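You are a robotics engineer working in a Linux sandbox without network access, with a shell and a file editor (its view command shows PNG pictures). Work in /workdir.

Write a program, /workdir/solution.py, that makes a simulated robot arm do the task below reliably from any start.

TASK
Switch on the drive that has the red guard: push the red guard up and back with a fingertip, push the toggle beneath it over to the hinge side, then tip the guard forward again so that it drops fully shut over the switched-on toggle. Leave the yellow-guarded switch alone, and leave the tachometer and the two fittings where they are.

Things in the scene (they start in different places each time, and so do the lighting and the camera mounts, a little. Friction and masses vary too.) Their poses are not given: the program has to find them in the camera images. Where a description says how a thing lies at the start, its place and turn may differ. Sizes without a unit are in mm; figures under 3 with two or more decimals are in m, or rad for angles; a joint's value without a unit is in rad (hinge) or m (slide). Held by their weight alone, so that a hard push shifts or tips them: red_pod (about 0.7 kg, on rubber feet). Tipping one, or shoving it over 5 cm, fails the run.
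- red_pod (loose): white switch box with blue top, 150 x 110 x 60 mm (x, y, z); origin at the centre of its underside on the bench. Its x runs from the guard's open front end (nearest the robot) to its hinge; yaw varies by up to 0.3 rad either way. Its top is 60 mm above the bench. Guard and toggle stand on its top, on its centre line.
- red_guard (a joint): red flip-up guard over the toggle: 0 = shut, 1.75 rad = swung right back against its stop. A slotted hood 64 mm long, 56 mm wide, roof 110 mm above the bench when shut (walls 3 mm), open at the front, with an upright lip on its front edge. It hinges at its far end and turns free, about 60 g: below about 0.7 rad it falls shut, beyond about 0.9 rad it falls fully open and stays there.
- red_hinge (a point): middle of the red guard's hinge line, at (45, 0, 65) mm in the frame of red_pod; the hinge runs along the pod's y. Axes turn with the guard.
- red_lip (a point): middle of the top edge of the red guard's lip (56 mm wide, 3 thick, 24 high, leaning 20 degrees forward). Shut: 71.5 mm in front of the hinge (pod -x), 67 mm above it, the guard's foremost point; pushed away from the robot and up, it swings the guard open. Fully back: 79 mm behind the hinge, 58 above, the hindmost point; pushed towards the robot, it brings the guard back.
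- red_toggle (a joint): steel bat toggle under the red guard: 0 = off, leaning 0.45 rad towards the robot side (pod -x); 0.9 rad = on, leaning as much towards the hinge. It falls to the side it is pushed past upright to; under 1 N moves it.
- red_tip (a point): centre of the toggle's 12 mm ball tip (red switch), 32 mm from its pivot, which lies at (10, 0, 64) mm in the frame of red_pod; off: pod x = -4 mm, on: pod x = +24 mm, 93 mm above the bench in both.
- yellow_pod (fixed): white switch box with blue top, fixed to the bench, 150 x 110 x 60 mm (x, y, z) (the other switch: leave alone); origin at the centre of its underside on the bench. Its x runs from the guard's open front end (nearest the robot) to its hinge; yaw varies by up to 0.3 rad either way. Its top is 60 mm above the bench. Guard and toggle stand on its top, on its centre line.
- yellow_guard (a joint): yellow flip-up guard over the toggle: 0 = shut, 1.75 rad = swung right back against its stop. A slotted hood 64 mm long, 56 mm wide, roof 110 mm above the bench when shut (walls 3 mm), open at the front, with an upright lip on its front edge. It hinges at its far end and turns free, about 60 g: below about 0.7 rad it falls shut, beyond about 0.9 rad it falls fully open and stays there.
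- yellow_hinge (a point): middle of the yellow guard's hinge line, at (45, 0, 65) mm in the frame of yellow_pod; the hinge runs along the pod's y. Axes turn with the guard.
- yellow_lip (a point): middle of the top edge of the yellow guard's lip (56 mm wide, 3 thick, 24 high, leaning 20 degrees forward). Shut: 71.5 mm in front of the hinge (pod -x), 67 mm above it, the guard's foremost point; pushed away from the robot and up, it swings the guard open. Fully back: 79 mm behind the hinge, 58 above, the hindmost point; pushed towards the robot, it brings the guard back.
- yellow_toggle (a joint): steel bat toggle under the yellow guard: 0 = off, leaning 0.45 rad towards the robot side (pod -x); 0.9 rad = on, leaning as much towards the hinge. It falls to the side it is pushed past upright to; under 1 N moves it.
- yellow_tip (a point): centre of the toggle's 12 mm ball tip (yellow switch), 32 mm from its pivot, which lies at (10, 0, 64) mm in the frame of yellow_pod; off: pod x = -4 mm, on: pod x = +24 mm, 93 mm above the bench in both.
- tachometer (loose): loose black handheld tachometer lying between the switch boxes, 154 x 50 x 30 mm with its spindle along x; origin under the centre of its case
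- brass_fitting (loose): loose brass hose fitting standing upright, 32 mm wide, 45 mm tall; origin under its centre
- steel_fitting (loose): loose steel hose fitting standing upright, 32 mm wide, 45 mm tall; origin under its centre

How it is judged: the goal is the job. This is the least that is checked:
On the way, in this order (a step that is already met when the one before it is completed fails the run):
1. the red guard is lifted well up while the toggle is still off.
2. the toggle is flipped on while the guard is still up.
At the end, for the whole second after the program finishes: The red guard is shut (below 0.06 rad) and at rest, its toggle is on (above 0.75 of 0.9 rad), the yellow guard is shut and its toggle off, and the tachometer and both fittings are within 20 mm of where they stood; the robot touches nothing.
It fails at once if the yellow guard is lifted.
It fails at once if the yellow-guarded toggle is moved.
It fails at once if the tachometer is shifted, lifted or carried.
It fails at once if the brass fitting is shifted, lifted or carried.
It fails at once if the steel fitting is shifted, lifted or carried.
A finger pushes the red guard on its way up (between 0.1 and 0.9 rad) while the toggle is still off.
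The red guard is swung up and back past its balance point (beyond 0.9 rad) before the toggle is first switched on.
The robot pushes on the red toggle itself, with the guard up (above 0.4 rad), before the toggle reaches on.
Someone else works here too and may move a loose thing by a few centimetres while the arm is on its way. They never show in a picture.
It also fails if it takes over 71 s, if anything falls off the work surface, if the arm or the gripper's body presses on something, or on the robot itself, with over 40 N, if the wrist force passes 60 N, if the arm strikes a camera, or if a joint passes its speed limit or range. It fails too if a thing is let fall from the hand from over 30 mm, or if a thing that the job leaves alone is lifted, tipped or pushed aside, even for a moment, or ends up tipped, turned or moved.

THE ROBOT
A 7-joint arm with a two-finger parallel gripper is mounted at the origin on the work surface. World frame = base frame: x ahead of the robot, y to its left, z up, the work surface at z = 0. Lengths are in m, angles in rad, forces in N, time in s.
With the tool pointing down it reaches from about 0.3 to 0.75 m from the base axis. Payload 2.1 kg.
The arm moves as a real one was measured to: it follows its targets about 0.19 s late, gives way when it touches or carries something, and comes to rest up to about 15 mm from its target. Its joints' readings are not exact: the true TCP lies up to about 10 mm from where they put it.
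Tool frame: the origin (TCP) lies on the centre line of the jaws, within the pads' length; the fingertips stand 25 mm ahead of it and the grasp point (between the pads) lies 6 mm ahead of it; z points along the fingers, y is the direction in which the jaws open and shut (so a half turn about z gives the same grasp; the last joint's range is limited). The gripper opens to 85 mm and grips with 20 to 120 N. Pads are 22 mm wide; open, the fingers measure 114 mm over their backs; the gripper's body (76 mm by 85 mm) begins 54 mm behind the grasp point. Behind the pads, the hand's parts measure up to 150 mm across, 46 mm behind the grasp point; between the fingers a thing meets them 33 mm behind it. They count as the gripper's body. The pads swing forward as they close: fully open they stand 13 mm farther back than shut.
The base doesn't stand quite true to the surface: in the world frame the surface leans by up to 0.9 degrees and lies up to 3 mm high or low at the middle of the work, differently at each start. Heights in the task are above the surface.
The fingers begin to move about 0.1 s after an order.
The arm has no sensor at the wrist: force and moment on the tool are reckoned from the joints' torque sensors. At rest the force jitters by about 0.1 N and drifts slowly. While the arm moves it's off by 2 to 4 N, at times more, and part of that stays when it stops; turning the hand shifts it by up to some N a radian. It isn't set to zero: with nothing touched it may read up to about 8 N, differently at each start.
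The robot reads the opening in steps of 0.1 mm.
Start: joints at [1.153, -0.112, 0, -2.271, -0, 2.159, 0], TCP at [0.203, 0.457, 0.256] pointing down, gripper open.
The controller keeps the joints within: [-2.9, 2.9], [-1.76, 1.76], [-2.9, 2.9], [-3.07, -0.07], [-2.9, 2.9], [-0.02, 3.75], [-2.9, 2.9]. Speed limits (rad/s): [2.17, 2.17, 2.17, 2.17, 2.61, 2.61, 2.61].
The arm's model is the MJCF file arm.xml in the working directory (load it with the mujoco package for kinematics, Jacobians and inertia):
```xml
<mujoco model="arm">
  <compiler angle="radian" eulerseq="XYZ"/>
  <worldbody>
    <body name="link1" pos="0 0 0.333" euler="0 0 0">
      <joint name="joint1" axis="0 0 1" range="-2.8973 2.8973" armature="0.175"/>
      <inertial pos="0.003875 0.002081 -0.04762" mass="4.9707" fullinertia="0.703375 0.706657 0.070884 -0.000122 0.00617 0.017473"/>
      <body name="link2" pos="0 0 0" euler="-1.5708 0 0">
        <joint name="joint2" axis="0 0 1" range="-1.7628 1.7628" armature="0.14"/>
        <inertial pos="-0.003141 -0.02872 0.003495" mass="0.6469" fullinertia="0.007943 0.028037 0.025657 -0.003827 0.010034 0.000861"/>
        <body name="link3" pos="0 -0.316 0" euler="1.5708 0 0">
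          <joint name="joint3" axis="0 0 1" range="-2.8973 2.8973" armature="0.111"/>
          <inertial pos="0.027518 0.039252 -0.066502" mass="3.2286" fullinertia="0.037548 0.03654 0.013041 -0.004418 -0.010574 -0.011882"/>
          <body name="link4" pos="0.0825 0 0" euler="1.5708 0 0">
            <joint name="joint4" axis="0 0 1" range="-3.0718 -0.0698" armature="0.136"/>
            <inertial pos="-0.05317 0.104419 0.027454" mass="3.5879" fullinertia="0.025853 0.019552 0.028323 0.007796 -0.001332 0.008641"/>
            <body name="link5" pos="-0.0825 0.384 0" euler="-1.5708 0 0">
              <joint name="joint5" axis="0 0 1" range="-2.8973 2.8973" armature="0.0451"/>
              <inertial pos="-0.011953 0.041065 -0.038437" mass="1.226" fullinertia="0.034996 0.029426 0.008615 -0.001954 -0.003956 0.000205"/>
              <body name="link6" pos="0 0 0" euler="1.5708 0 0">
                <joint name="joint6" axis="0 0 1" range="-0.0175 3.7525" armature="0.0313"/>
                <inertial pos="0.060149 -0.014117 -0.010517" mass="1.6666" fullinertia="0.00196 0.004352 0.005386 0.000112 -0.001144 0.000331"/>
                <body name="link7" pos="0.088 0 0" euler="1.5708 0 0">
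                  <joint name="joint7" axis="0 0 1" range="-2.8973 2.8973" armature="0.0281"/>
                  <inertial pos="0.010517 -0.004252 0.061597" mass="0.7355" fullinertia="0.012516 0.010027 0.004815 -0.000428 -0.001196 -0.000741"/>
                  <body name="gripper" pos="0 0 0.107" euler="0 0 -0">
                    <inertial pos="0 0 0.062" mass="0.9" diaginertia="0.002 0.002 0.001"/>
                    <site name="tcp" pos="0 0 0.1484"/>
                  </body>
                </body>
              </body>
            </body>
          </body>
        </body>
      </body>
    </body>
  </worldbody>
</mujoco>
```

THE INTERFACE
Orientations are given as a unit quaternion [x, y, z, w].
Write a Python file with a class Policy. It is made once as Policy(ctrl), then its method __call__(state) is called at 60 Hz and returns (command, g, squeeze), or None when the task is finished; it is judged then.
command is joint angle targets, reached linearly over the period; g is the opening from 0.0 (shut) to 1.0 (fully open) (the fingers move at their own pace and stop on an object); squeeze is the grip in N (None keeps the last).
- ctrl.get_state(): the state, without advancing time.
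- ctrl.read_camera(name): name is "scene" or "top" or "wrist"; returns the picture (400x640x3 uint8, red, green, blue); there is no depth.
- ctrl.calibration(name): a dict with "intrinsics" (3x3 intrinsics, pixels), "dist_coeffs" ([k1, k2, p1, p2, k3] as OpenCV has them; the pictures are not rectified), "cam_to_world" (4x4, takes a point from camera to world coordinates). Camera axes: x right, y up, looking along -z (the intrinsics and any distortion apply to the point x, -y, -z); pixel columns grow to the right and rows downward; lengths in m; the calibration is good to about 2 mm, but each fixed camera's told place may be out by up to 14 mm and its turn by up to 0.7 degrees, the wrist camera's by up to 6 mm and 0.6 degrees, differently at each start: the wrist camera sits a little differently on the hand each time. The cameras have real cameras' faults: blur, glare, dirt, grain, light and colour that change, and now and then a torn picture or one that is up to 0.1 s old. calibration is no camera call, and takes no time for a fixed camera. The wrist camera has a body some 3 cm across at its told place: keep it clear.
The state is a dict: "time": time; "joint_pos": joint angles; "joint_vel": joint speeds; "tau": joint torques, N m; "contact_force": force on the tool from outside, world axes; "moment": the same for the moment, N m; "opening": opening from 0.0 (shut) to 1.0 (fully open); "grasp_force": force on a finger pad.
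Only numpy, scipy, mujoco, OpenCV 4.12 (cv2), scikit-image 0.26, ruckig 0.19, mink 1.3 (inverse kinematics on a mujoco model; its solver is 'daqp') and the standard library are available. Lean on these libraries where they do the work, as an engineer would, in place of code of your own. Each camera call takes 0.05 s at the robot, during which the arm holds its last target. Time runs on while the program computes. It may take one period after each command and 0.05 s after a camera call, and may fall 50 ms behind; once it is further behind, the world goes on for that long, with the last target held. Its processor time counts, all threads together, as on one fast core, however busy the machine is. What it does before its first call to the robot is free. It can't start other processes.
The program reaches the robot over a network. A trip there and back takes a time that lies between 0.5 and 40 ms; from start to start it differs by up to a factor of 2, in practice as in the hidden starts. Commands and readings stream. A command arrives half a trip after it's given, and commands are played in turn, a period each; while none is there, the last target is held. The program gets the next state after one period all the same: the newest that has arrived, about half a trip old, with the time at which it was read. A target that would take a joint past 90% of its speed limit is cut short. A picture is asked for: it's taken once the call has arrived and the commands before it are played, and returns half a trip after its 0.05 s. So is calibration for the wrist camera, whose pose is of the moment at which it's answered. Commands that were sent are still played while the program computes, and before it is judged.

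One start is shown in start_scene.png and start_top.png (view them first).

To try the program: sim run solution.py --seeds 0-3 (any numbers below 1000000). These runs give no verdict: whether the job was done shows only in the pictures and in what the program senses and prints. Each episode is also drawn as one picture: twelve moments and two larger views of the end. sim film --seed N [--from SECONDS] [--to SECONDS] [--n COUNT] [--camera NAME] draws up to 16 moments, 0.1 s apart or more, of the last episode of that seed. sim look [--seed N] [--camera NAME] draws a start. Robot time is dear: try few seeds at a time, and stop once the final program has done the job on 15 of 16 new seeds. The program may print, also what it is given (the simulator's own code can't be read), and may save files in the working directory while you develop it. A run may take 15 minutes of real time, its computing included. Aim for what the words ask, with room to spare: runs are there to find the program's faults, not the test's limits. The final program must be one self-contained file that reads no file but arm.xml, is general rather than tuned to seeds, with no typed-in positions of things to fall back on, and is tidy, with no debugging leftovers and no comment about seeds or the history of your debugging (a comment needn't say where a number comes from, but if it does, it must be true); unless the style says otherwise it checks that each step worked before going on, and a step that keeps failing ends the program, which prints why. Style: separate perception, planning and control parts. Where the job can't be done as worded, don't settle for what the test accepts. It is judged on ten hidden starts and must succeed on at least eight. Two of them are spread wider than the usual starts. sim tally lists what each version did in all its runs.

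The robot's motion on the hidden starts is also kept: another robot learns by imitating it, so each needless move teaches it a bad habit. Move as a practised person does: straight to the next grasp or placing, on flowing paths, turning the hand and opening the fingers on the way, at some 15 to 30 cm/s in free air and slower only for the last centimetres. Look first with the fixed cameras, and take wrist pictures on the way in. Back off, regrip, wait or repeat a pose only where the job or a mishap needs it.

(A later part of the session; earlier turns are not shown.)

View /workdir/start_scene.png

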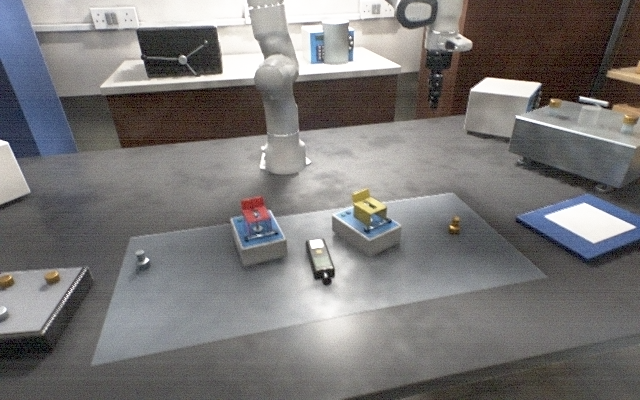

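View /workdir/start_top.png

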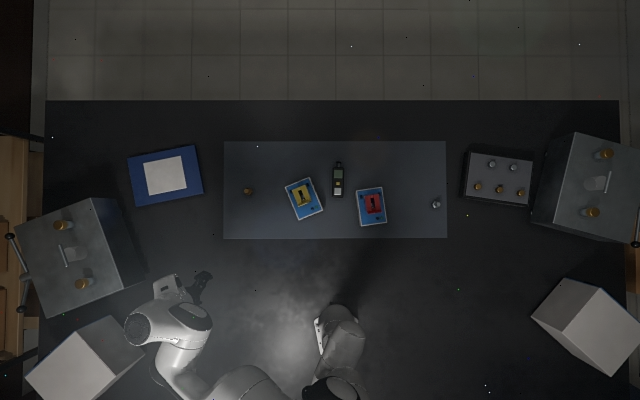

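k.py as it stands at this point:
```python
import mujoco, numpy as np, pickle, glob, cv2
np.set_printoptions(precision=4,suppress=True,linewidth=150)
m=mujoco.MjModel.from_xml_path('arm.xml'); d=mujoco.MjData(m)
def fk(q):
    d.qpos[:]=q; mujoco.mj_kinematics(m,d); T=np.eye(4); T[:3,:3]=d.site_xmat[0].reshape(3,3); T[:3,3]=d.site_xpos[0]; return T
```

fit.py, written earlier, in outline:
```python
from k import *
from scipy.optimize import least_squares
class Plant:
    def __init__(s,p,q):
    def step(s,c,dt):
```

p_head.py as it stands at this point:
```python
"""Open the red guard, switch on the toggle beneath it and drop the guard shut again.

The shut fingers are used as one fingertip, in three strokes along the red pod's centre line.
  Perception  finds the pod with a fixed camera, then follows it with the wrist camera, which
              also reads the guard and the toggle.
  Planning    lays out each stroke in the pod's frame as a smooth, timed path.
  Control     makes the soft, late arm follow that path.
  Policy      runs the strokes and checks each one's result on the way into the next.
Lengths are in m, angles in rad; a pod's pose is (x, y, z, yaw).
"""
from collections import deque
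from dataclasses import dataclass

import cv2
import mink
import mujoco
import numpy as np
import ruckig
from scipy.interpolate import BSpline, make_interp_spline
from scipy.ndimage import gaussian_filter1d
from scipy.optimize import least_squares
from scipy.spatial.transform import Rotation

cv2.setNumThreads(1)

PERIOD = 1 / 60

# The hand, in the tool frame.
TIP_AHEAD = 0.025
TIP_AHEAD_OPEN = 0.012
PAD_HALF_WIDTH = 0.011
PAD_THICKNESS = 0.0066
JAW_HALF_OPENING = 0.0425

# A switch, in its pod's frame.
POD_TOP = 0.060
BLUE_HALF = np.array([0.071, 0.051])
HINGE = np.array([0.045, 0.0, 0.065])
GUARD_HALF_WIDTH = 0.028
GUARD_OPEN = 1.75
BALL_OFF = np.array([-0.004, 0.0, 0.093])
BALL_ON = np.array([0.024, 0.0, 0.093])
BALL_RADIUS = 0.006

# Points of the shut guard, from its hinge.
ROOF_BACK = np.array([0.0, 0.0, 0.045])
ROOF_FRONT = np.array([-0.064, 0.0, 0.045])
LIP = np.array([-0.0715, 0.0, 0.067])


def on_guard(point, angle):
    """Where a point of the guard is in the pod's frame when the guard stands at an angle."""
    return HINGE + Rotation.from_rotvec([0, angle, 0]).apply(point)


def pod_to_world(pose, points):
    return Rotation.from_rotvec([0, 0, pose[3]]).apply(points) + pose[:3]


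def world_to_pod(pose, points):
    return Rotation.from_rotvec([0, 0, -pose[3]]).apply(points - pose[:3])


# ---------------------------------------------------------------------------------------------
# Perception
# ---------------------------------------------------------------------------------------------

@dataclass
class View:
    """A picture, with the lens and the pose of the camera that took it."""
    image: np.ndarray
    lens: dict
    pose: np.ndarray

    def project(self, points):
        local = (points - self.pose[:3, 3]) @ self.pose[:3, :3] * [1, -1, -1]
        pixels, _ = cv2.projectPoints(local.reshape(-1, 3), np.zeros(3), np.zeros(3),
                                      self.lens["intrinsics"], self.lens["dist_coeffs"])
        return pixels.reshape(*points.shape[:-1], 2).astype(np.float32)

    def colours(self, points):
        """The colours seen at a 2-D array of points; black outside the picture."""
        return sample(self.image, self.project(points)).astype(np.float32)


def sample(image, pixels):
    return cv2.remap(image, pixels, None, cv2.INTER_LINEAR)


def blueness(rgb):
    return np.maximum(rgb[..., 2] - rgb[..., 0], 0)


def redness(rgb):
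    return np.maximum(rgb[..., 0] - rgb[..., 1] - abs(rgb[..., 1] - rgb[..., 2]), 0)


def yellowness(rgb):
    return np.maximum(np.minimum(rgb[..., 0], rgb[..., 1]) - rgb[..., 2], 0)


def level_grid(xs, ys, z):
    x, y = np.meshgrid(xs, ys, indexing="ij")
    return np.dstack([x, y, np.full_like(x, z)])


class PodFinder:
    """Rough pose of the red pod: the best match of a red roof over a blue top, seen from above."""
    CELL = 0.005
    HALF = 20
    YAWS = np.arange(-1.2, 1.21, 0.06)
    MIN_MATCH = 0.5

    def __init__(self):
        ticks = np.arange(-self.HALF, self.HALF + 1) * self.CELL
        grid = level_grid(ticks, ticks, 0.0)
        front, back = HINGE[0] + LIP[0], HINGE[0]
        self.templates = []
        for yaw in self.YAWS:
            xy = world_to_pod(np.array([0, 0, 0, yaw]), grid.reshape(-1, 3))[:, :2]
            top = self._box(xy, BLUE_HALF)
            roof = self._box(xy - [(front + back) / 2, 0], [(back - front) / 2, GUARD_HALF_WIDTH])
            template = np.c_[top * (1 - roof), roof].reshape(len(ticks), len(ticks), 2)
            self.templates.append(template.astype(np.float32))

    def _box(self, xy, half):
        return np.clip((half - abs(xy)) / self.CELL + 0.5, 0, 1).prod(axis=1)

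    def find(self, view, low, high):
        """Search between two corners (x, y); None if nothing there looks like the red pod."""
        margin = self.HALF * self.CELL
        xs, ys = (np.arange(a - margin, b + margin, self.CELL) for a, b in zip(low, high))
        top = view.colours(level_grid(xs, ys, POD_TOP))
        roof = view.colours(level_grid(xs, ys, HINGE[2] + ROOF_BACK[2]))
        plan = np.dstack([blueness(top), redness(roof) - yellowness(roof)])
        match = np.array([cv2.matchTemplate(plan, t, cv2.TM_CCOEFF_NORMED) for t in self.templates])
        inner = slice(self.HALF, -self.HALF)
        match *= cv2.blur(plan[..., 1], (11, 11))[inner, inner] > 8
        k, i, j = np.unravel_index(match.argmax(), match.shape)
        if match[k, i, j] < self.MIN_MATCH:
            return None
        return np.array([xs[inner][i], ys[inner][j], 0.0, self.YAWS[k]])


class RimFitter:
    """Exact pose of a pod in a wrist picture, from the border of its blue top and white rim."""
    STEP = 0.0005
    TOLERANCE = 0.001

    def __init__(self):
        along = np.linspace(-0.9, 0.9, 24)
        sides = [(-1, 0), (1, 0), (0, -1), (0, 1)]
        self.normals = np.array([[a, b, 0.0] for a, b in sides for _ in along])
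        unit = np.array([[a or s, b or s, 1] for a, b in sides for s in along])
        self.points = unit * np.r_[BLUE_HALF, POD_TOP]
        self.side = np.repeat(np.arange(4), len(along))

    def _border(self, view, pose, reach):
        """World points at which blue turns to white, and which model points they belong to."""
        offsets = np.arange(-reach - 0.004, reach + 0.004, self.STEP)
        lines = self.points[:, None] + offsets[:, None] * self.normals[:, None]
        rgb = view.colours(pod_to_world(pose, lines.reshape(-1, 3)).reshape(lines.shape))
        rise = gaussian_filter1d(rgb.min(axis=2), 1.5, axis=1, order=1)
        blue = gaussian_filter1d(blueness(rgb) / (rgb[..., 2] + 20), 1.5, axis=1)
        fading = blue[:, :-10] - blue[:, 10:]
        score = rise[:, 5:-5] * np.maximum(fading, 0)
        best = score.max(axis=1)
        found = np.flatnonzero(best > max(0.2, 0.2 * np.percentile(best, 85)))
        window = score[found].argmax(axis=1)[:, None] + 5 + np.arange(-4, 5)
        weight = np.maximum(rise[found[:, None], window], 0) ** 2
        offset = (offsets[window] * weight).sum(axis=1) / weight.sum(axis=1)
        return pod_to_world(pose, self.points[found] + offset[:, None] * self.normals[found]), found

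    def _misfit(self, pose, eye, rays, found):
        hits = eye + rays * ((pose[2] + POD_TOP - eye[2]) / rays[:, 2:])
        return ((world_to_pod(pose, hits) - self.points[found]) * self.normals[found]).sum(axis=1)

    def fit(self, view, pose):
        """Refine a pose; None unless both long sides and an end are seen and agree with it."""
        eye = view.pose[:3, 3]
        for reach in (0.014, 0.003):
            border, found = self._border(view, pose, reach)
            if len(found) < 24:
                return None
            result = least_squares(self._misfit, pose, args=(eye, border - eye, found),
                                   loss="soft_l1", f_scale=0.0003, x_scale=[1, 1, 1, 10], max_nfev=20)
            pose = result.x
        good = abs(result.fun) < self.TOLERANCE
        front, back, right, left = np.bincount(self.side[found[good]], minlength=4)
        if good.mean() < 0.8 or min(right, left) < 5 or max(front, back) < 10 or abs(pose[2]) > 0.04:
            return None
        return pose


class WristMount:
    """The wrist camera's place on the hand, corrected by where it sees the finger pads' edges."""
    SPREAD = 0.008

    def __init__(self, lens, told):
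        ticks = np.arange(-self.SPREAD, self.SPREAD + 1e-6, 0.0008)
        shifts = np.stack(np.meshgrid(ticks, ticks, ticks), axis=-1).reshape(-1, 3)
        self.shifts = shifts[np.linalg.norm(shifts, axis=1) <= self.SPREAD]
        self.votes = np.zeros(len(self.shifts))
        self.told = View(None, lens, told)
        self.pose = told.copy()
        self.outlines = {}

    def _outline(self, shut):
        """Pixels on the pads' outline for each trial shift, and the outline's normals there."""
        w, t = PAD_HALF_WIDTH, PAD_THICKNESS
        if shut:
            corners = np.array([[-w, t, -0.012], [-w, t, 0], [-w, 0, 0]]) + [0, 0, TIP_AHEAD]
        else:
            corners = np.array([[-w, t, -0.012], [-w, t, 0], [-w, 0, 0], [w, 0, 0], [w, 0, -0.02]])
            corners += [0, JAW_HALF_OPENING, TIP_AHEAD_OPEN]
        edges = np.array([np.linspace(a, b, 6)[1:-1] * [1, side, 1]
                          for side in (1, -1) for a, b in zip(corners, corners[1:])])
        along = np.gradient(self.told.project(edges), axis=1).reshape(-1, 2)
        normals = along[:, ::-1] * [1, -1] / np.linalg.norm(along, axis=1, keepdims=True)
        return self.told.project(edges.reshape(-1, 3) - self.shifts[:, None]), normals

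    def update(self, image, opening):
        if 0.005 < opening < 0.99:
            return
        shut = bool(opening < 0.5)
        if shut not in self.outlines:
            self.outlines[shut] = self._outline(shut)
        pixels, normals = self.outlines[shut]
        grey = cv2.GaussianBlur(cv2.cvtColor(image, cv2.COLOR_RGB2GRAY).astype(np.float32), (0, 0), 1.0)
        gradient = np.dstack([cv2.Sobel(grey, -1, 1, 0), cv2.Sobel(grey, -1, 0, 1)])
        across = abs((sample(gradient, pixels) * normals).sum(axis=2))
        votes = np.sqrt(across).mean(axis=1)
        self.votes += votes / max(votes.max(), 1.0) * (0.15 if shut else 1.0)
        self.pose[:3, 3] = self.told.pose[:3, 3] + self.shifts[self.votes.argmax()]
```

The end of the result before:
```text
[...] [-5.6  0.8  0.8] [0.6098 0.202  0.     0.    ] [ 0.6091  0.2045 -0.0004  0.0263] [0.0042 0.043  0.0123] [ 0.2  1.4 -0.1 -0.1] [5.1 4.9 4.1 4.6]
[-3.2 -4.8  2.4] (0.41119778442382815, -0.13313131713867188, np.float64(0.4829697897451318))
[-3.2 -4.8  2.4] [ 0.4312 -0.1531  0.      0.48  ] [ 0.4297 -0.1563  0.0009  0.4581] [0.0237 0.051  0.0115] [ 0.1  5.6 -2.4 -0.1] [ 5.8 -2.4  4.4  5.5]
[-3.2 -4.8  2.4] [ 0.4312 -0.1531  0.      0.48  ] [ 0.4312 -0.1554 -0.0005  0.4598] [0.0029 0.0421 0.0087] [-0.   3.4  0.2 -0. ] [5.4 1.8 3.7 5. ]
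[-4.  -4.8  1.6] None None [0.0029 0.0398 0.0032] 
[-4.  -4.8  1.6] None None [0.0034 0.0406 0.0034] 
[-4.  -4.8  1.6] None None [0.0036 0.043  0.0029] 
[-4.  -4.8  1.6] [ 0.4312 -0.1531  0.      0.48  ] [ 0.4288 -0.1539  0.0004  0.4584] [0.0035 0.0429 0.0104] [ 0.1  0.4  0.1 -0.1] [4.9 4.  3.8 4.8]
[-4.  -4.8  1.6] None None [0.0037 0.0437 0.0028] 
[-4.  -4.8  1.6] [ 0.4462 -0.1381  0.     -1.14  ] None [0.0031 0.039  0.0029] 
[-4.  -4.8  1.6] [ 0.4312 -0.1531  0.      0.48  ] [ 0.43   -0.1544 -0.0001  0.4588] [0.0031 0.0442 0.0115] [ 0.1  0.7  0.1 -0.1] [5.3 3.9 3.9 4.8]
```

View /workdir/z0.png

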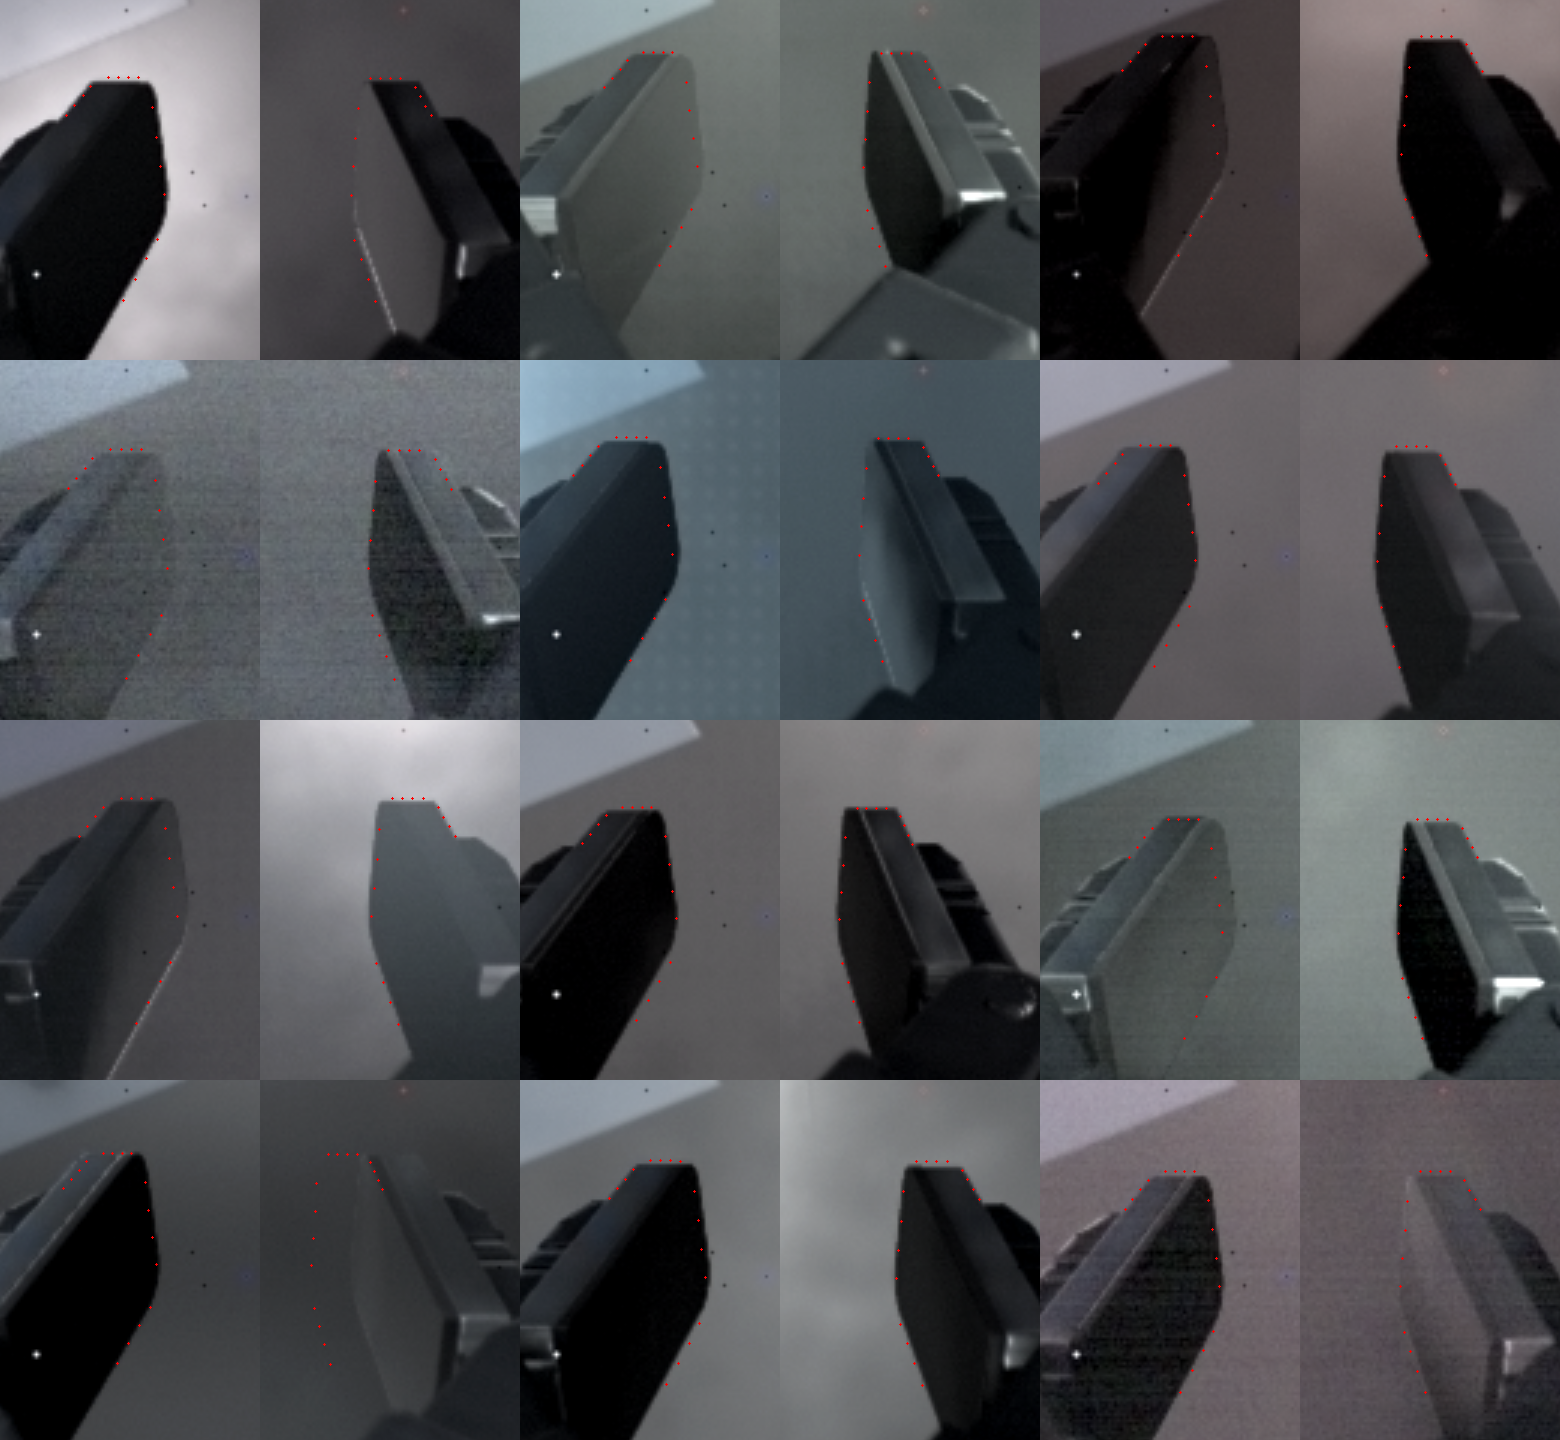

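```bash
cd /workdir; python - <<'E'
s=open('p_head.py').read()
s=s.replace("import ruckig\n","").replace("from scipy.interpolate import BSpline, make_interp_spline","from scipy.interpolate import BPoly")
s=s.replace('''    def find(self, view, low, high):
        """Search between two corners (x, y); None if nothing there looks like the red pod."""
        margin = self.HALF * self.CELL
        xs, ys = (np.arange(a - margin, b + margin, self.CELL) for a, b in zip(low, high))
''','''    def find(self, view, low, high):
        """Search between two bounds on (x, y, yaw); None if nothing there looks like the red pod."""
        margin = self.HALF * self.CELL
        xs, ys = (np.arange(low[i] - margin, high[i] + margin, self.CELL) for i in (0, 1))
        turns = np.flatnonzero((low[2] <= self.YAWS) & (self.YAWS <= high[2]))
''').replace('''cv2.matchTemplate(plan, t, cv2.TM_CCOEFF_NORMED) for t in self.templates]''','''cv2.matchTemplate(plan, self.templates[k], cv2.TM_CCOEFF_NORMED) for k in turns]''').replace("self.YAWS[k]])","self.YAWS[turns[k]]])")
s=s.replace("for reach in (0.014, 0.003):","for reach in (0.045, 0.012, 0.003):").replace("f_scale=0.0003","f_scale=max(reach / 30, 0.0003)")
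s=s.replace("corners = np.array([[-w, t, -0.012], [-w, t, 0], [-w, 0, 0], [w, 0, 0], [w, 0, -0.02]])","corners = np.array([[-w, t, -0.012], [-w, t, 0], [-w, 0, 0], [w, 0, 0], [w, 0, -0.02]])")
s=s.replace("PAD_THICKNESS = 0.0066","PAD_THICKNESS = 0.0068")
s=s.replace('''        self.votes = np.zeros(len(self.shifts))
''','''        self.prior = -0.1 * (self.shifts ** 2).sum(axis=1) / self.SPREAD ** 2
''').replace('''        self.outlines = {}
''','''        self.outlines = [self._outline(shut) for shut in (False, True)]
        self.votes = np.zeros((2, len(self.shifts)))
''').replace('''        shut = bool(opening < 0.5)
        if shut not in self.outlines:
            self.outlines[shut] = self._outline(shut)
''','''        shut = int(opening < 0.5)
''').replace('''        votes = np.sqrt(across).mean(axis=1)
        self.votes += votes / max(votes.max(), 1.0) * (0.15 if shut else 1.0)
        self.pose[:3, 3] = self.told.pose[:3, 3] + self.shifts[self.votes.argmax()]
''','''        self.votes[shut] += np.sqrt(across).mean(axis=1)
        score = self.prior + sum(votes / max(votes.max(), 1.0) for votes in self.votes)
        self.pose[:3, 3] = self.told.pose[:3, 3] + softmax(score / 0.02) @ self.shifts
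''').replace("import Rotation\n","import Rotation\nfrom scipy.special import softmax\n")
s+='''

class PodTracker:
    """The pod's pose as the median of the latest wrist sightings, so one bad picture is outvoted."""
    SEARCH = np.array([0.10, 0.10, 0.4])
    AGREE = 0.008
    MOVED = 0.015

    def __init__(self, finder, pose):
        self.finder = finder
        self.fitter = RimFitter()
        self.pose = pose
        self.sightings = deque(maxlen=5)

    def update(self, view):
        """Take in a wrist picture; returns the pod's pose in that picture, or None."""
        seen = self.fitter.fit(view, self.pose) if self.sightings else None
        if seen is None:
            centre = self.pose[[0, 1, 3]]
            rough = self.finder.find(view, centre - self.SEARCH, centre + self.SEARCH)
            seen = None if rough is None else self.fitter.fit(view, rough)
        if seen is None:
            return None
        if self.sightings:
            last = self.sightings[-1]
            if self._gap(seen, self.pose) > self.MOVED and self._gap(seen, last) < self.AGREE:
                self.sightings = deque([last], maxlen=5)
        self.sightings.append(seen)
        self.pose = seen if len(self.sightings) < 3 else np.median(self.sightings, axis=0)
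        return seen

    def confirmed(self):
        latest = list(self.sightings)[-2:]
        return len(latest) == 2 and all(self._gap(seen, self.pose) < self.AGREE for seen in latest)

    @staticmethod
    def _gap(a, b):
        return np.linalg.norm((a - b) * [1, 1, 1, 0.1])


def hand_mask(mount, shape):
    """The part of a wrist picture that the shut fingers hide."""
    half = np.array([[-0.013, 0.016, 0.025], [-0.013, 0.019, -0.012], [-0.014, 0.04, -0.015],
                     [-0.02, 0.07, -0.05], [0.0, 0.07, -0.05]])
    outline = View(None, mount.told.lens, mount.pose).project(np.vstack([half, half[::-1] * [1, -1, 1]]))
    return cv2.fillPoly(np.zeros(shape, np.uint8), [np.int32(outline)], 1).astype(bool)


def read_guard(view, pose, hidden):
    """The angle at which the guard's roof and lip best cover the red in a picture, or None."""
    angles = np.linspace(0, GUARD_OPEN, 15)
    across = np.array([0, GUARD_HALF_WIDTH, 0])
    corners = np.vstack([[a - across, a + across, b + across, b - across]
                         for a, b in ((ROOF_BACK, ROOF_FRONT), (ROOF_FRONT, LIP))])
    rgb = cv2.pyrDown(view.image).astype(np.float32)
    covers = np.zeros((len(angles), *rgb.shape[:2]), np.uint8)
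    for cover, angle in zip(covers, angles):
        for face in view.project(pod_to_world(pose, on_guard(corners, angle))).reshape(2, 4, 2):
            cv2.fillConvexPoly(cover, np.int32(np.round(face / 2)), 1)
    covers = covers.astype(bool) & ~hidden[::2, ::2]
    swept = covers.any(axis=0)
    covers, rgb = covers[:, swept], rgb[swept]
    red = redness(rgb) > 0.15 * (rgb[:, 0] + 30)
    overlap = (covers & red).sum(axis=1) / ((covers | red).sum(axis=1) + 30)
    return angles[overlap.argmax()] if overlap.max() > 0.3 else None


def read_toggle(view, pose, hidden):
    return True


# ---------------------------------------------------------------------------------------------
# Planning: rows of (x, y, z, yaw, speed) for the middle of the fingertips, in the pod's frame
# ---------------------------------------------------------------------------------------------

TRAVEL_SPEED = 0.28
HOP_SPEED = 0.17
NEAR_SPEED = 0.11
GUARD_SPEED = 0.09
TOGGLE_SPEED = 0.05

LIP_REACH = PAD_HALF_WIDTH + 0.0015
LIP_OVERLAP = 0.015
RUN_UP = 0.014
OVER_GUARD = 0.152
ENTRY = np.array([-0.056, 0.0, 0.160])
EXIT = np.array([0.015, 0.0, 0.195])
TOGGLE_START = np.array([-0.034, 0.0, 0.084])
TOGGLE_END = np.array([0.001, 0.0, 0.086])


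def rows(points, speed, yaw=0.0):
    points = np.atleast_2d(points)
    return np.column_stack([points, np.broadcast_to(yaw, len(points)), np.broadcast_to(speed, len(points))])


def curve(*controls):
    """Points along the Bezier curve with these control points."""
    return BPoly(np.array(controls)[:, None], [0, 1])(np.linspace(0, 1, 40))


def at_height(point, z):
    return np.array([point[0], point[1], z])


def distance_left(points):
    steps = np.linalg.norm(np.diff(points, axis=0, append=points[-1:]), axis=1)
    return np.cumsum(steps[::-1])[::-1]


def slowing(points, speed):
    """Speeds along a free path that ends close to something."""
    return np.interp(distance_left(points), [0.01, 0.5 * speed], [NEAR_SPEED, speed])


def plan_approach(start, pod):
    """Level across the bench, turning the hand on the way, and down in front of the guard."""
    height = max(start[2], EXIT[2])
    above = at_height(ENTRY, height)
    middle = pod_to_world(pod, at_height((start[:3] + above) / 2, height))
    if np.linalg.norm(start[:3] - above) > 0.3:
        middle[:2] *= max(1, 0.45 / np.linalg.norm(middle[:2]))  # swing wide of the arm's own base
    points = curve(start[:3], world_to_pod(pod, middle), above, above, ENTRY)
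    left = distance_left(points)
    yaw = np.interp(left / max(left[0], 1e-6), [0.2, 1], [0, start[3]])
    return rows(points, slowing(points, TRAVEL_SPEED), yaw)


def lip_stroke(first, last):
    """Run up to the lip and carry it round the hinge, rising with it so that it cannot jam."""
    way = np.sign(last - first)
    angles = np.linspace(first, last, 20)
    points = np.array([on_guard(LIP, a) for a in angles]) - [way * LIP_REACH, 0, LIP_OVERLAP]
    return rows(np.vstack([points[0] - [way * RUN_UP, 0, 0.8 * RUN_UP], points]), GUARD_SPEED)


OPEN_STROKE = lip_stroke(0.0, 1.05)
TOGGLE_STROKE = rows([TOGGLE_START, TOGGLE_END], TOGGLE_SPEED)
SHUT_STROKE = lip_stroke(GUARD_OPEN, 0.5)


def plan_hop(start, stroke):
    """Over the guard and down to where a stroke begins."""
    start, end = start[:3], stroke[0, :3]
    if abs(start[0] - end[0]) < 0.01:
        return rows(end, NEAR_SPEED)
    rise, fall = at_height(start, OVER_GUARD), at_height(end, OVER_GUARD)
    points = np.vstack([curve(start, rise, 0.7 * rise + 0.3 * fall),
                        curve(0.3 * rise + 0.7 * fall, fall, end)])
    return rows(points, slowing(points, HOP_SPEED))


def plan_lift(start):
    return rows(at_height(start, EXIT[2]), NEAR_SPEED)


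# ---------------------------------------------------------------------------------------------
# Control
# ---------------------------------------------------------------------------------------------

class PathPlayer:
    """Runs a lead point along the planned rows; a moving average of it is the arm's reference.

    The average rounds off corners, starts, stops and corrections of the pod's pose alike.
    """
    WINDOW = np.hanning(28) / np.hanning(28).sum()
    TURN_RATE = 1.3

    def __init__(self, tip, pod):
        self.lead = np.r_[world_to_pod(pod, tip[:3]), tip[3] - pod[3]]
        self.queue = deque()
        self.trail = deque([tip] * len(self.WINDOW), maxlen=len(self.WINDOW))

    def tick(self, pod):
        time_left = PERIOD
        while self.queue and time_left > 0:
            step, speed = self.queue[0][:4] - self.lead, self.queue[0][4]
            needed = max(np.linalg.norm(step[:3]) / speed, abs(step[3]) / self.TURN_RATE, 1e-9)
            self.lead = self.lead + step * min(1, time_left / needed)
            if needed <= time_left:
                self.queue.popleft()
            time_left -= needed
        self.trail.append(np.r_[pod_to_world(pod, self.lead[:3]), self.lead[3] + pod[3]])
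        return self.WINDOW @ np.array(self.trail)


class Arm:
    """Kinematics of the arm."""
    UPRIGHT_REACH = 0.75
    LEAN_PER_METRE = 3.0

    def __init__(self):
        self.model = mujoco.MjModel.from_xml_path("arm.xml")
        self.data = mujoco.MjData(self.model)
        self.solution = mink.Configuration(self.model)
        self.tool_task = mink.FrameTask("tcp", "site", position_cost=1.0, orientation_cost=0.3)
        self.posture_task = mink.PostureTask(self.model, cost=[1e-3, 1e-3, 0.05, 1e-3, 1e-3, 1e-3, 1e-3])
        self.limits = [mink.ConfigurationLimit(self.model)]

    def start_at(self, joints):
        self.solution.update(joints)
        self.posture_task.set_target(joints)

    def tool_pose(self, joints):
        self.data.qpos[:] = joints
        mujoco.mj_kinematics(self.model, self.data)
        pose = np.eye(4)
        pose[:3, :3] = self.data.site("tcp").xmat.reshape(3, 3)
        pose[:3, 3] = self.data.site("tcp").xpos
        return pose

    def tip(self, joints):
        """The fingertips' (x, y, z, yaw)."""
        pose = self.tool_pose(joints)
        return np.r_[pose[:3, 3] + TIP_AHEAD * pose[:3, 2], np.arctan2(pose[1, 0], pose[0, 0])]

    def joints_for(self, tip):
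        """Joints for a nearby (x, y, z, yaw): fingers down, or leaning outwards at the end of reach."""
        radius = np.linalg.norm(tip[:2])
        lean = self.LEAN_PER_METRE * 0.01 * np.logaddexp(0, (radius - self.UPRIGHT_REACH) / 0.01)
        turn = (Rotation.from_rotvec(lean / radius * np.array([tip[1], -tip[0], 0]))
                * Rotation.from_euler("xz", [np.pi, tip[3]])).as_matrix()
        self.tool_task.set_target(mink.SE3.from_rotation_and_translation(
            mink.SO3.from_matrix(turn), tip[:3] - TIP_AHEAD * turn[:, 2]))
        velocity = mink.solve_ik(self.solution, [self.tool_task, self.posture_task], PERIOD, "daqp",
                                 damping=1e-5, limits=self.limits)
        self.solution.integrate_inplace(velocity, PERIOD)
        return self.solution.q


class Servo:
    """Joint targets under which the arm follows the reference a fixed time late, despite friction."""
    DELAY = 0.22
    LAG = np.array([0.205, 0.25, 0.22, 0.26, 0.2, 0.19, 0.2])
    FRICTION = np.array([0.006, 0.016, 0.006, 0.014, 0.02, 0.024, 0.015])
    GAIN = 0.8
    INTEGRAL_GAIN = 3.0
    MAX_INTEGRAL = 0.035

    def __init__(self, time, joints):
        self.past = deque([np.r_[time, joints]], maxlen=40)
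        self.integral = np.zeros(7)

    def target(self, time, reference, state):
        speed = (reference - self.past[-1][1:]) / (time - self.past[-1][0])
        self.past.append(np.r_[time, reference])
        error = recall(self.past, state["time"] - self.DELAY) - state["joint_pos"]
        self.integral = np.clip(self.integral + self.INTEGRAL_GAIN * PERIOD * error,
                                -self.MAX_INTEGRAL, self.MAX_INTEGRAL)
        return (reference + (self.LAG - self.DELAY) * speed + self.FRICTION * np.tanh(speed / 0.04)
                + self.GAIN * error + self.integral)


def recall(records, time):
    """Interpolate rows of (time, values...)."""
    times, *columns = np.array(records).T
    return np.array([np.interp(time, times, column) for column in columns])


# ---------------------------------------------------------------------------------------------
# The job
# ---------------------------------------------------------------------------------------------

class StepFailed(Exception):
    pass


class Policy:
    BENCH = (0.25, -0.5, -1.3), (0.82, 0.5, 1.3)
    SQUEEZE = 20.0
    MAX_FORCE = 18.0
    MAX_FAILURES = 4
    PICTURE_AGE = 0.05
    PICTURE_INTERVAL = 0.3
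    SIGHT_RANGE = 0.18

    def __init__(self, ctrl):
        self.ctrl = ctrl
        self.arm = Arm()
        self.finder = PodFinder()
        self.history = deque(maxlen=20)
        self.picture_time = -np.inf
        self.guard_angle = None
        self.toggle_on = None
        self.job = self._job()

    def __call__(self, state):
        self._note(state)
        return next(self.job, None)

    def _note(self, state):
        self.state = state
        self.history.append(np.r_[state["time"], state["joint_pos"]])

    def _job(self):
        pod = self._survey()
        if pod is None:
            print("Stopped: neither fixed camera shows the red switch.")
            return
        self._set_up(pod)
        steps = [self._open_guard, self._switch_on, self._shut_guard]
        first = 0
        for _ in range(self.MAX_FAILURES):
            try:
                for step in steps[first:]:
                    yield from step()
                print("Done: the toggle is on and the red guard is shut.")
                return
            except StepFailed as failure:
                reason = str(failure)
                print(f"At {self.state['time']:.1f} s: {reason}.")
            yield from self._stand_off()
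            guard_open = self._guard_beyond(0.9)
            if self.guard_angle == 0 and self.toggle_on:
                first = len(steps)
            else:
                first = 0 if not guard_open else 2 if self.toggle_on else 1
        print(f"Stopped after {self.MAX_FAILURES} tries: {reason}.")

    def _set_up(self, pod):
        lens = self.ctrl.calibration("wrist")
        joints = self.state["joint_pos"]
        self.mount = WristMount(lens, np.linalg.inv(self.arm.tool_pose(joints)) @ lens["cam_to_world"])
        self.mount.update(self.ctrl.read_camera("wrist"), self.state["opening"])
        self._note(self.ctrl.get_state())
        self.clock = self.state["time"]
        self.rest_force = np.array(self.state["contact_force"])
        self.arm.start_at(joints)
        self.pod = PodTracker(self.finder, pod)
        self.player = PathPlayer(self.arm.tip(joints), pod)
        self.servo = Servo(self.clock, joints)

    # Steps

    def _open_guard(self):
        yield from self._follow(plan_approach(self.player.lead, self.pod.pose))
        yield from self._expect(lambda: self.pod.sightings, "the wrist camera does not find the red switch")
        yield from self._follow(plan_hop(self.player.lead, OPEN_STROKE))
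        yield from self._expect(self.pod.confirmed, "the pictures disagree on where the red switch is")
        yield from self._follow(OPEN_STROKE)

    def _switch_on(self):
        hop = plan_hop(self.player.lead, TOGGLE_STROKE)
        over, down = np.array_split(hop, [len(hop) // 2 + 5])
        yield from self._follow(over)
        yield from self._expect(lambda: self._guard_beyond(0.6), "the guard did not lift")
        yield from self._follow(down)
        yield from self._expect(lambda: self._guard_beyond(1.2), "the guard did not stay open")
        self.toggle_on = None
        yield from self._follow(TOGGLE_STROKE)
        yield from self._hold(0.2)

    def _shut_guard(self):
        yield from self._follow(plan_hop(self.player.lead, SHUT_STROKE))
        yield from self._expect(lambda: self.toggle_on, "the toggle is not seen to be on")
        yield from self._follow(SHUT_STROKE)
        yield from self._follow(rows(EXIT, HOP_SPEED))
        yield from self._hold(0.6)
        yield from self._expect(lambda: self.guard_angle == 0, "the guard is not seen to be shut")

    def _stand_off(self):
        """After a mishap: lift clear and look at the whole switch again."""
        self.player.queue.clear()
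        self.player.lead[:3] = self._tip_on_pod()
        yield from self._follow(plan_lift(self.player.lead), guarded=False)
        yield from self._follow(rows(EXIT + [0.04, 0, 0], HOP_SPEED), guarded=False)
        yield from self._hold(1.0, guarded=False)

    def _guard_beyond(self, angle):
        return self.guard_angle is not None and self.guard_angle > angle

    # Moving

    def _follow(self, path, guarded=True):
        self.player.queue.extend(path)
        while self.player.queue:
            yield self._command(guarded)

    def _hold(self, seconds, guarded=True):
        end = self.clock + seconds
        while self.clock < end:
            yield self._command(guarded)

    def _expect(self, condition, otherwise):
        """Go straight on if the pictures have shown this; if not, allow a few more of them."""
        end = self.clock + 1.8
        while not condition():
            if self.clock > end:
                raise StepFailed(otherwise)
            yield self._command(True)

    def _command(self, guarded):
        push = self.state["contact_force"] - self.rest_force
        self.rest_force += push * PERIOD / 4.0
        if guarded and np.linalg.norm(push) > self.MAX_FORCE:
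            raise StepFailed("the hand ran into something")
        if self._picture_due():
            self._look()
        # The path's clock catches up on the time that a picture takes, so the arm keeps its pace.
        for _ in range(int(np.clip((self.state["time"] - self.clock) / PERIOD, 1, 4))):
            self.clock += PERIOD
            tip = self.player.tick(self.pod.pose)
        return self.servo.target(self.clock, self.arm.joints_for(tip), self.state), 0.0, self.SQUEEZE

    # Looking

    def _survey(self):
        """The red pod's rough pose from the fixed cameras, or None."""
        for _ in range(3):
            poses = []
            for name in ("top", "scene"):
                lens = self.ctrl.calibration(name)
                view = View(self.ctrl.read_camera(name), lens, lens["cam_to_world"])
                poses.append(self.finder.find(view, *self.BENCH))
            poses = [pose for pose in poses if pose is not None]
            if poses:
                return np.mean([p for p in poses if np.linalg.norm((p - poses[0])[:2]) < 0.08], axis=0)
        return None

    def _tip_on_pod(self):
        return world_to_pod(self.pod.pose, self.arm.tip(self.state["joint_pos"])[:3])

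    def _picture_due(self):
        return (self.state["time"] - self.picture_time > self.PICTURE_INTERVAL
                and np.linalg.norm(self._tip_on_pod()[:2]) < self.SIGHT_RANGE)

    def _look(self):
        image = self.ctrl.read_camera("wrist")
        self._note(self.ctrl.get_state())
        self.picture_time = self.state["time"] - self.PICTURE_AGE
        self.mount.update(image, self.state["opening"])
        hand = self.arm.tool_pose(recall(self.history, self.picture_time))
        view = View(image, self.mount.told.lens, hand @ self.mount.pose)
        seen = self.pod.update(view)
        if seen is None:
            return
        hidden = hand_mask(self.mount, image.shape[:2])
        angle = read_guard(view, seen, hidden)
        if angle is not None:
            self.guard_angle = angle
        if angle is not None and angle > 1.2:
            on = read_toggle(view, seen, hidden)
            if on is not None:
                self.toggle_on = on
'''
open('solution.py','w').write(s)
E
cat > tune.py <<'E'
from k import *
from fit import Plant
from solution import *
PS=[[0.747, 0.951, 2.989, 0.903, 1.399, 3.853, 0.02, 0.048, 0.995, 1.098, 1.103, 0.438, .9, 0.844, 0.578],[3.222, 2.555, 6.425, 3.479, 0.106, 4.331, 0.026, 0.12, 2.786, 1.752, 2.556, 1.575, 3, 3.073, 1.469]]
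q0=np.array([1.153,-.112,0,-2.271,0,2.159,0])
def ref(pod):
    A=Arm(); A.start_at(q0); P=PathPlayer(A.tip(q0),pod); o=[]
    for f in [lambda:plan_approach(P.lead,pod),lambda:plan_hop(P.lead,OPEN_STROKE),lambda:OPEN_STROKE,lambda:plan_hop(P.lead,TOGGLE_STROKE),lambda:TOGGLE_STROKE,12,lambda:plan_hop(P.lead,SHUT_STROKE),lambda:SHUT_STROKE,lambda:rows(EXIT,.17),40]:
        n=f if isinstance(f,int) else P.queue.extend(f()) or 0
        while P.queue or n>0: n-=1; o.append(A.joints_for(P.tick(pod)))
    return np.array(o)
A=Arm()
pods=[np.array(p) for p in ([.41,-.25,0,.4],[.55,.1,0,0],[.66,.28,0,.4])]
R=[ref(p) for p in pods]
for r in R+[ref(np.array(p)) for p in ([.72,-.3,0,-.4],[.35,-.3,0,.9],[.36,.3,0,-.9],[.35,0,0,0])]: print(len(r)/60,abs(np.diff(r,axis=0)).max(0)*60,r.min(0)[[3,6]],r.max(0)[[3,5,6]],min(np.hypot(*A.tip(q)[:2]) for q in r))
for g,ki in ((0,0),(.4,2),(.8,3),(1.2,3),(1.2,5),(2,4)):
  Servo.GAIN=g; Servo.INTEGRAL_GAIN=ki; out=[]
  for p,extra in ((PS[0],0),(PS[1],0),(PS[0],2),(PS[1],2)):
    E=[]
    for r in R:
        pl=Plant(np.array(p),q0); S=Servo(-1/60,q0); buf=deque([q0]*(int(round(p[7]*60))+extra)); e=[]
        for i,x in enumerate(r):
            buf.append(S.target(i/60,x,{'time':i/60,'joint_pos':pl.q})); c=buf.popleft(); e.append(A.tip(pl.q)-A.tip(r[max(0,i-13)])); pl.step(c,1/120); pl.step(c,1/120)
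        E+=e[-380:]
    E=np.linalg.norm(np.array(E)[:,:3],axis=1)*1e3; out+=[E.mean(),E.max()]
  print(g,ki,np.round(out,1))
E
OMP_NUM_THREADS=1 python tune.py
```

```text
11.016666666666667 [0.7856 0.4124 0.0004 0.4361 0.0004 0.445  0.5342] [-2.6979 -1.0482] [-2.0988  2.5724  0.    ] 0.3561668662939974
9.966666666666667 [0.6252 0.4895 0.0003 0.7395 0.0002 0.4206 0.2931] [-2.437  0.   ] [-1.5324  2.5038  0.288 ] 0.4476629907808827
9.933333333333334 [0.5567 0.5681 0.0003 0.9533 0.0002 0.5003 0.1854] [-2.2722 -0.0093] [-1.0653  2.3947  0.056 ] 0.4995492471601001
11.416666666666666 [0.67   0.6315 0.0003 0.8633 0.0004 0.5084 0.2433] [-2.5257 -0.0181] [-0.7803  2.5093  0.1215] 0.4177182949725014
11.266666666666667 [0.8219 0.441  0.0005 0.4621 0.0005 0.4459 0.7198] [-2.7388 -1.7283] [-2.271  2.574  0.   ] 0.34039856630930737
9.766666666666667 [0.3553 0.3565 0.0003 0.157  0.0002 0.4384 1.1138] [-2.5024  0.    ] [-2.271   2.5676  1.7139] 0.4684718965838803
10.016666666666667 [0.8052 0.5696 0.0004 0.5224 0.0004 0.5808 0.5621] [-3.0198 -0.    ] [-2.271   2.6277  0.2258] 0.29404947361674927
0 0 [ 6.1 18.1  6.8 30.1  6.9 15.6  6.9 25. ]
0.4 2 [ 5.1 19.3  7.4 34.7  5.6 16.8  7.6 30.2]
0.8 3 [   4.5   16.7  290.  1831.2    5.2   15.8  289.1 1674.4]
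1.2 3 [   4.1   15.1  844.1 1801.9    5.3   15.3  836.1 1750.2]
1.2 5 [   4.6   14.1  849.9 1672.1    6.9   18.5  848.1 1766.2]
2 4 [   4.2   13.7  834.  1747.5  207.5 1434.8  825.6 1725.7]
```

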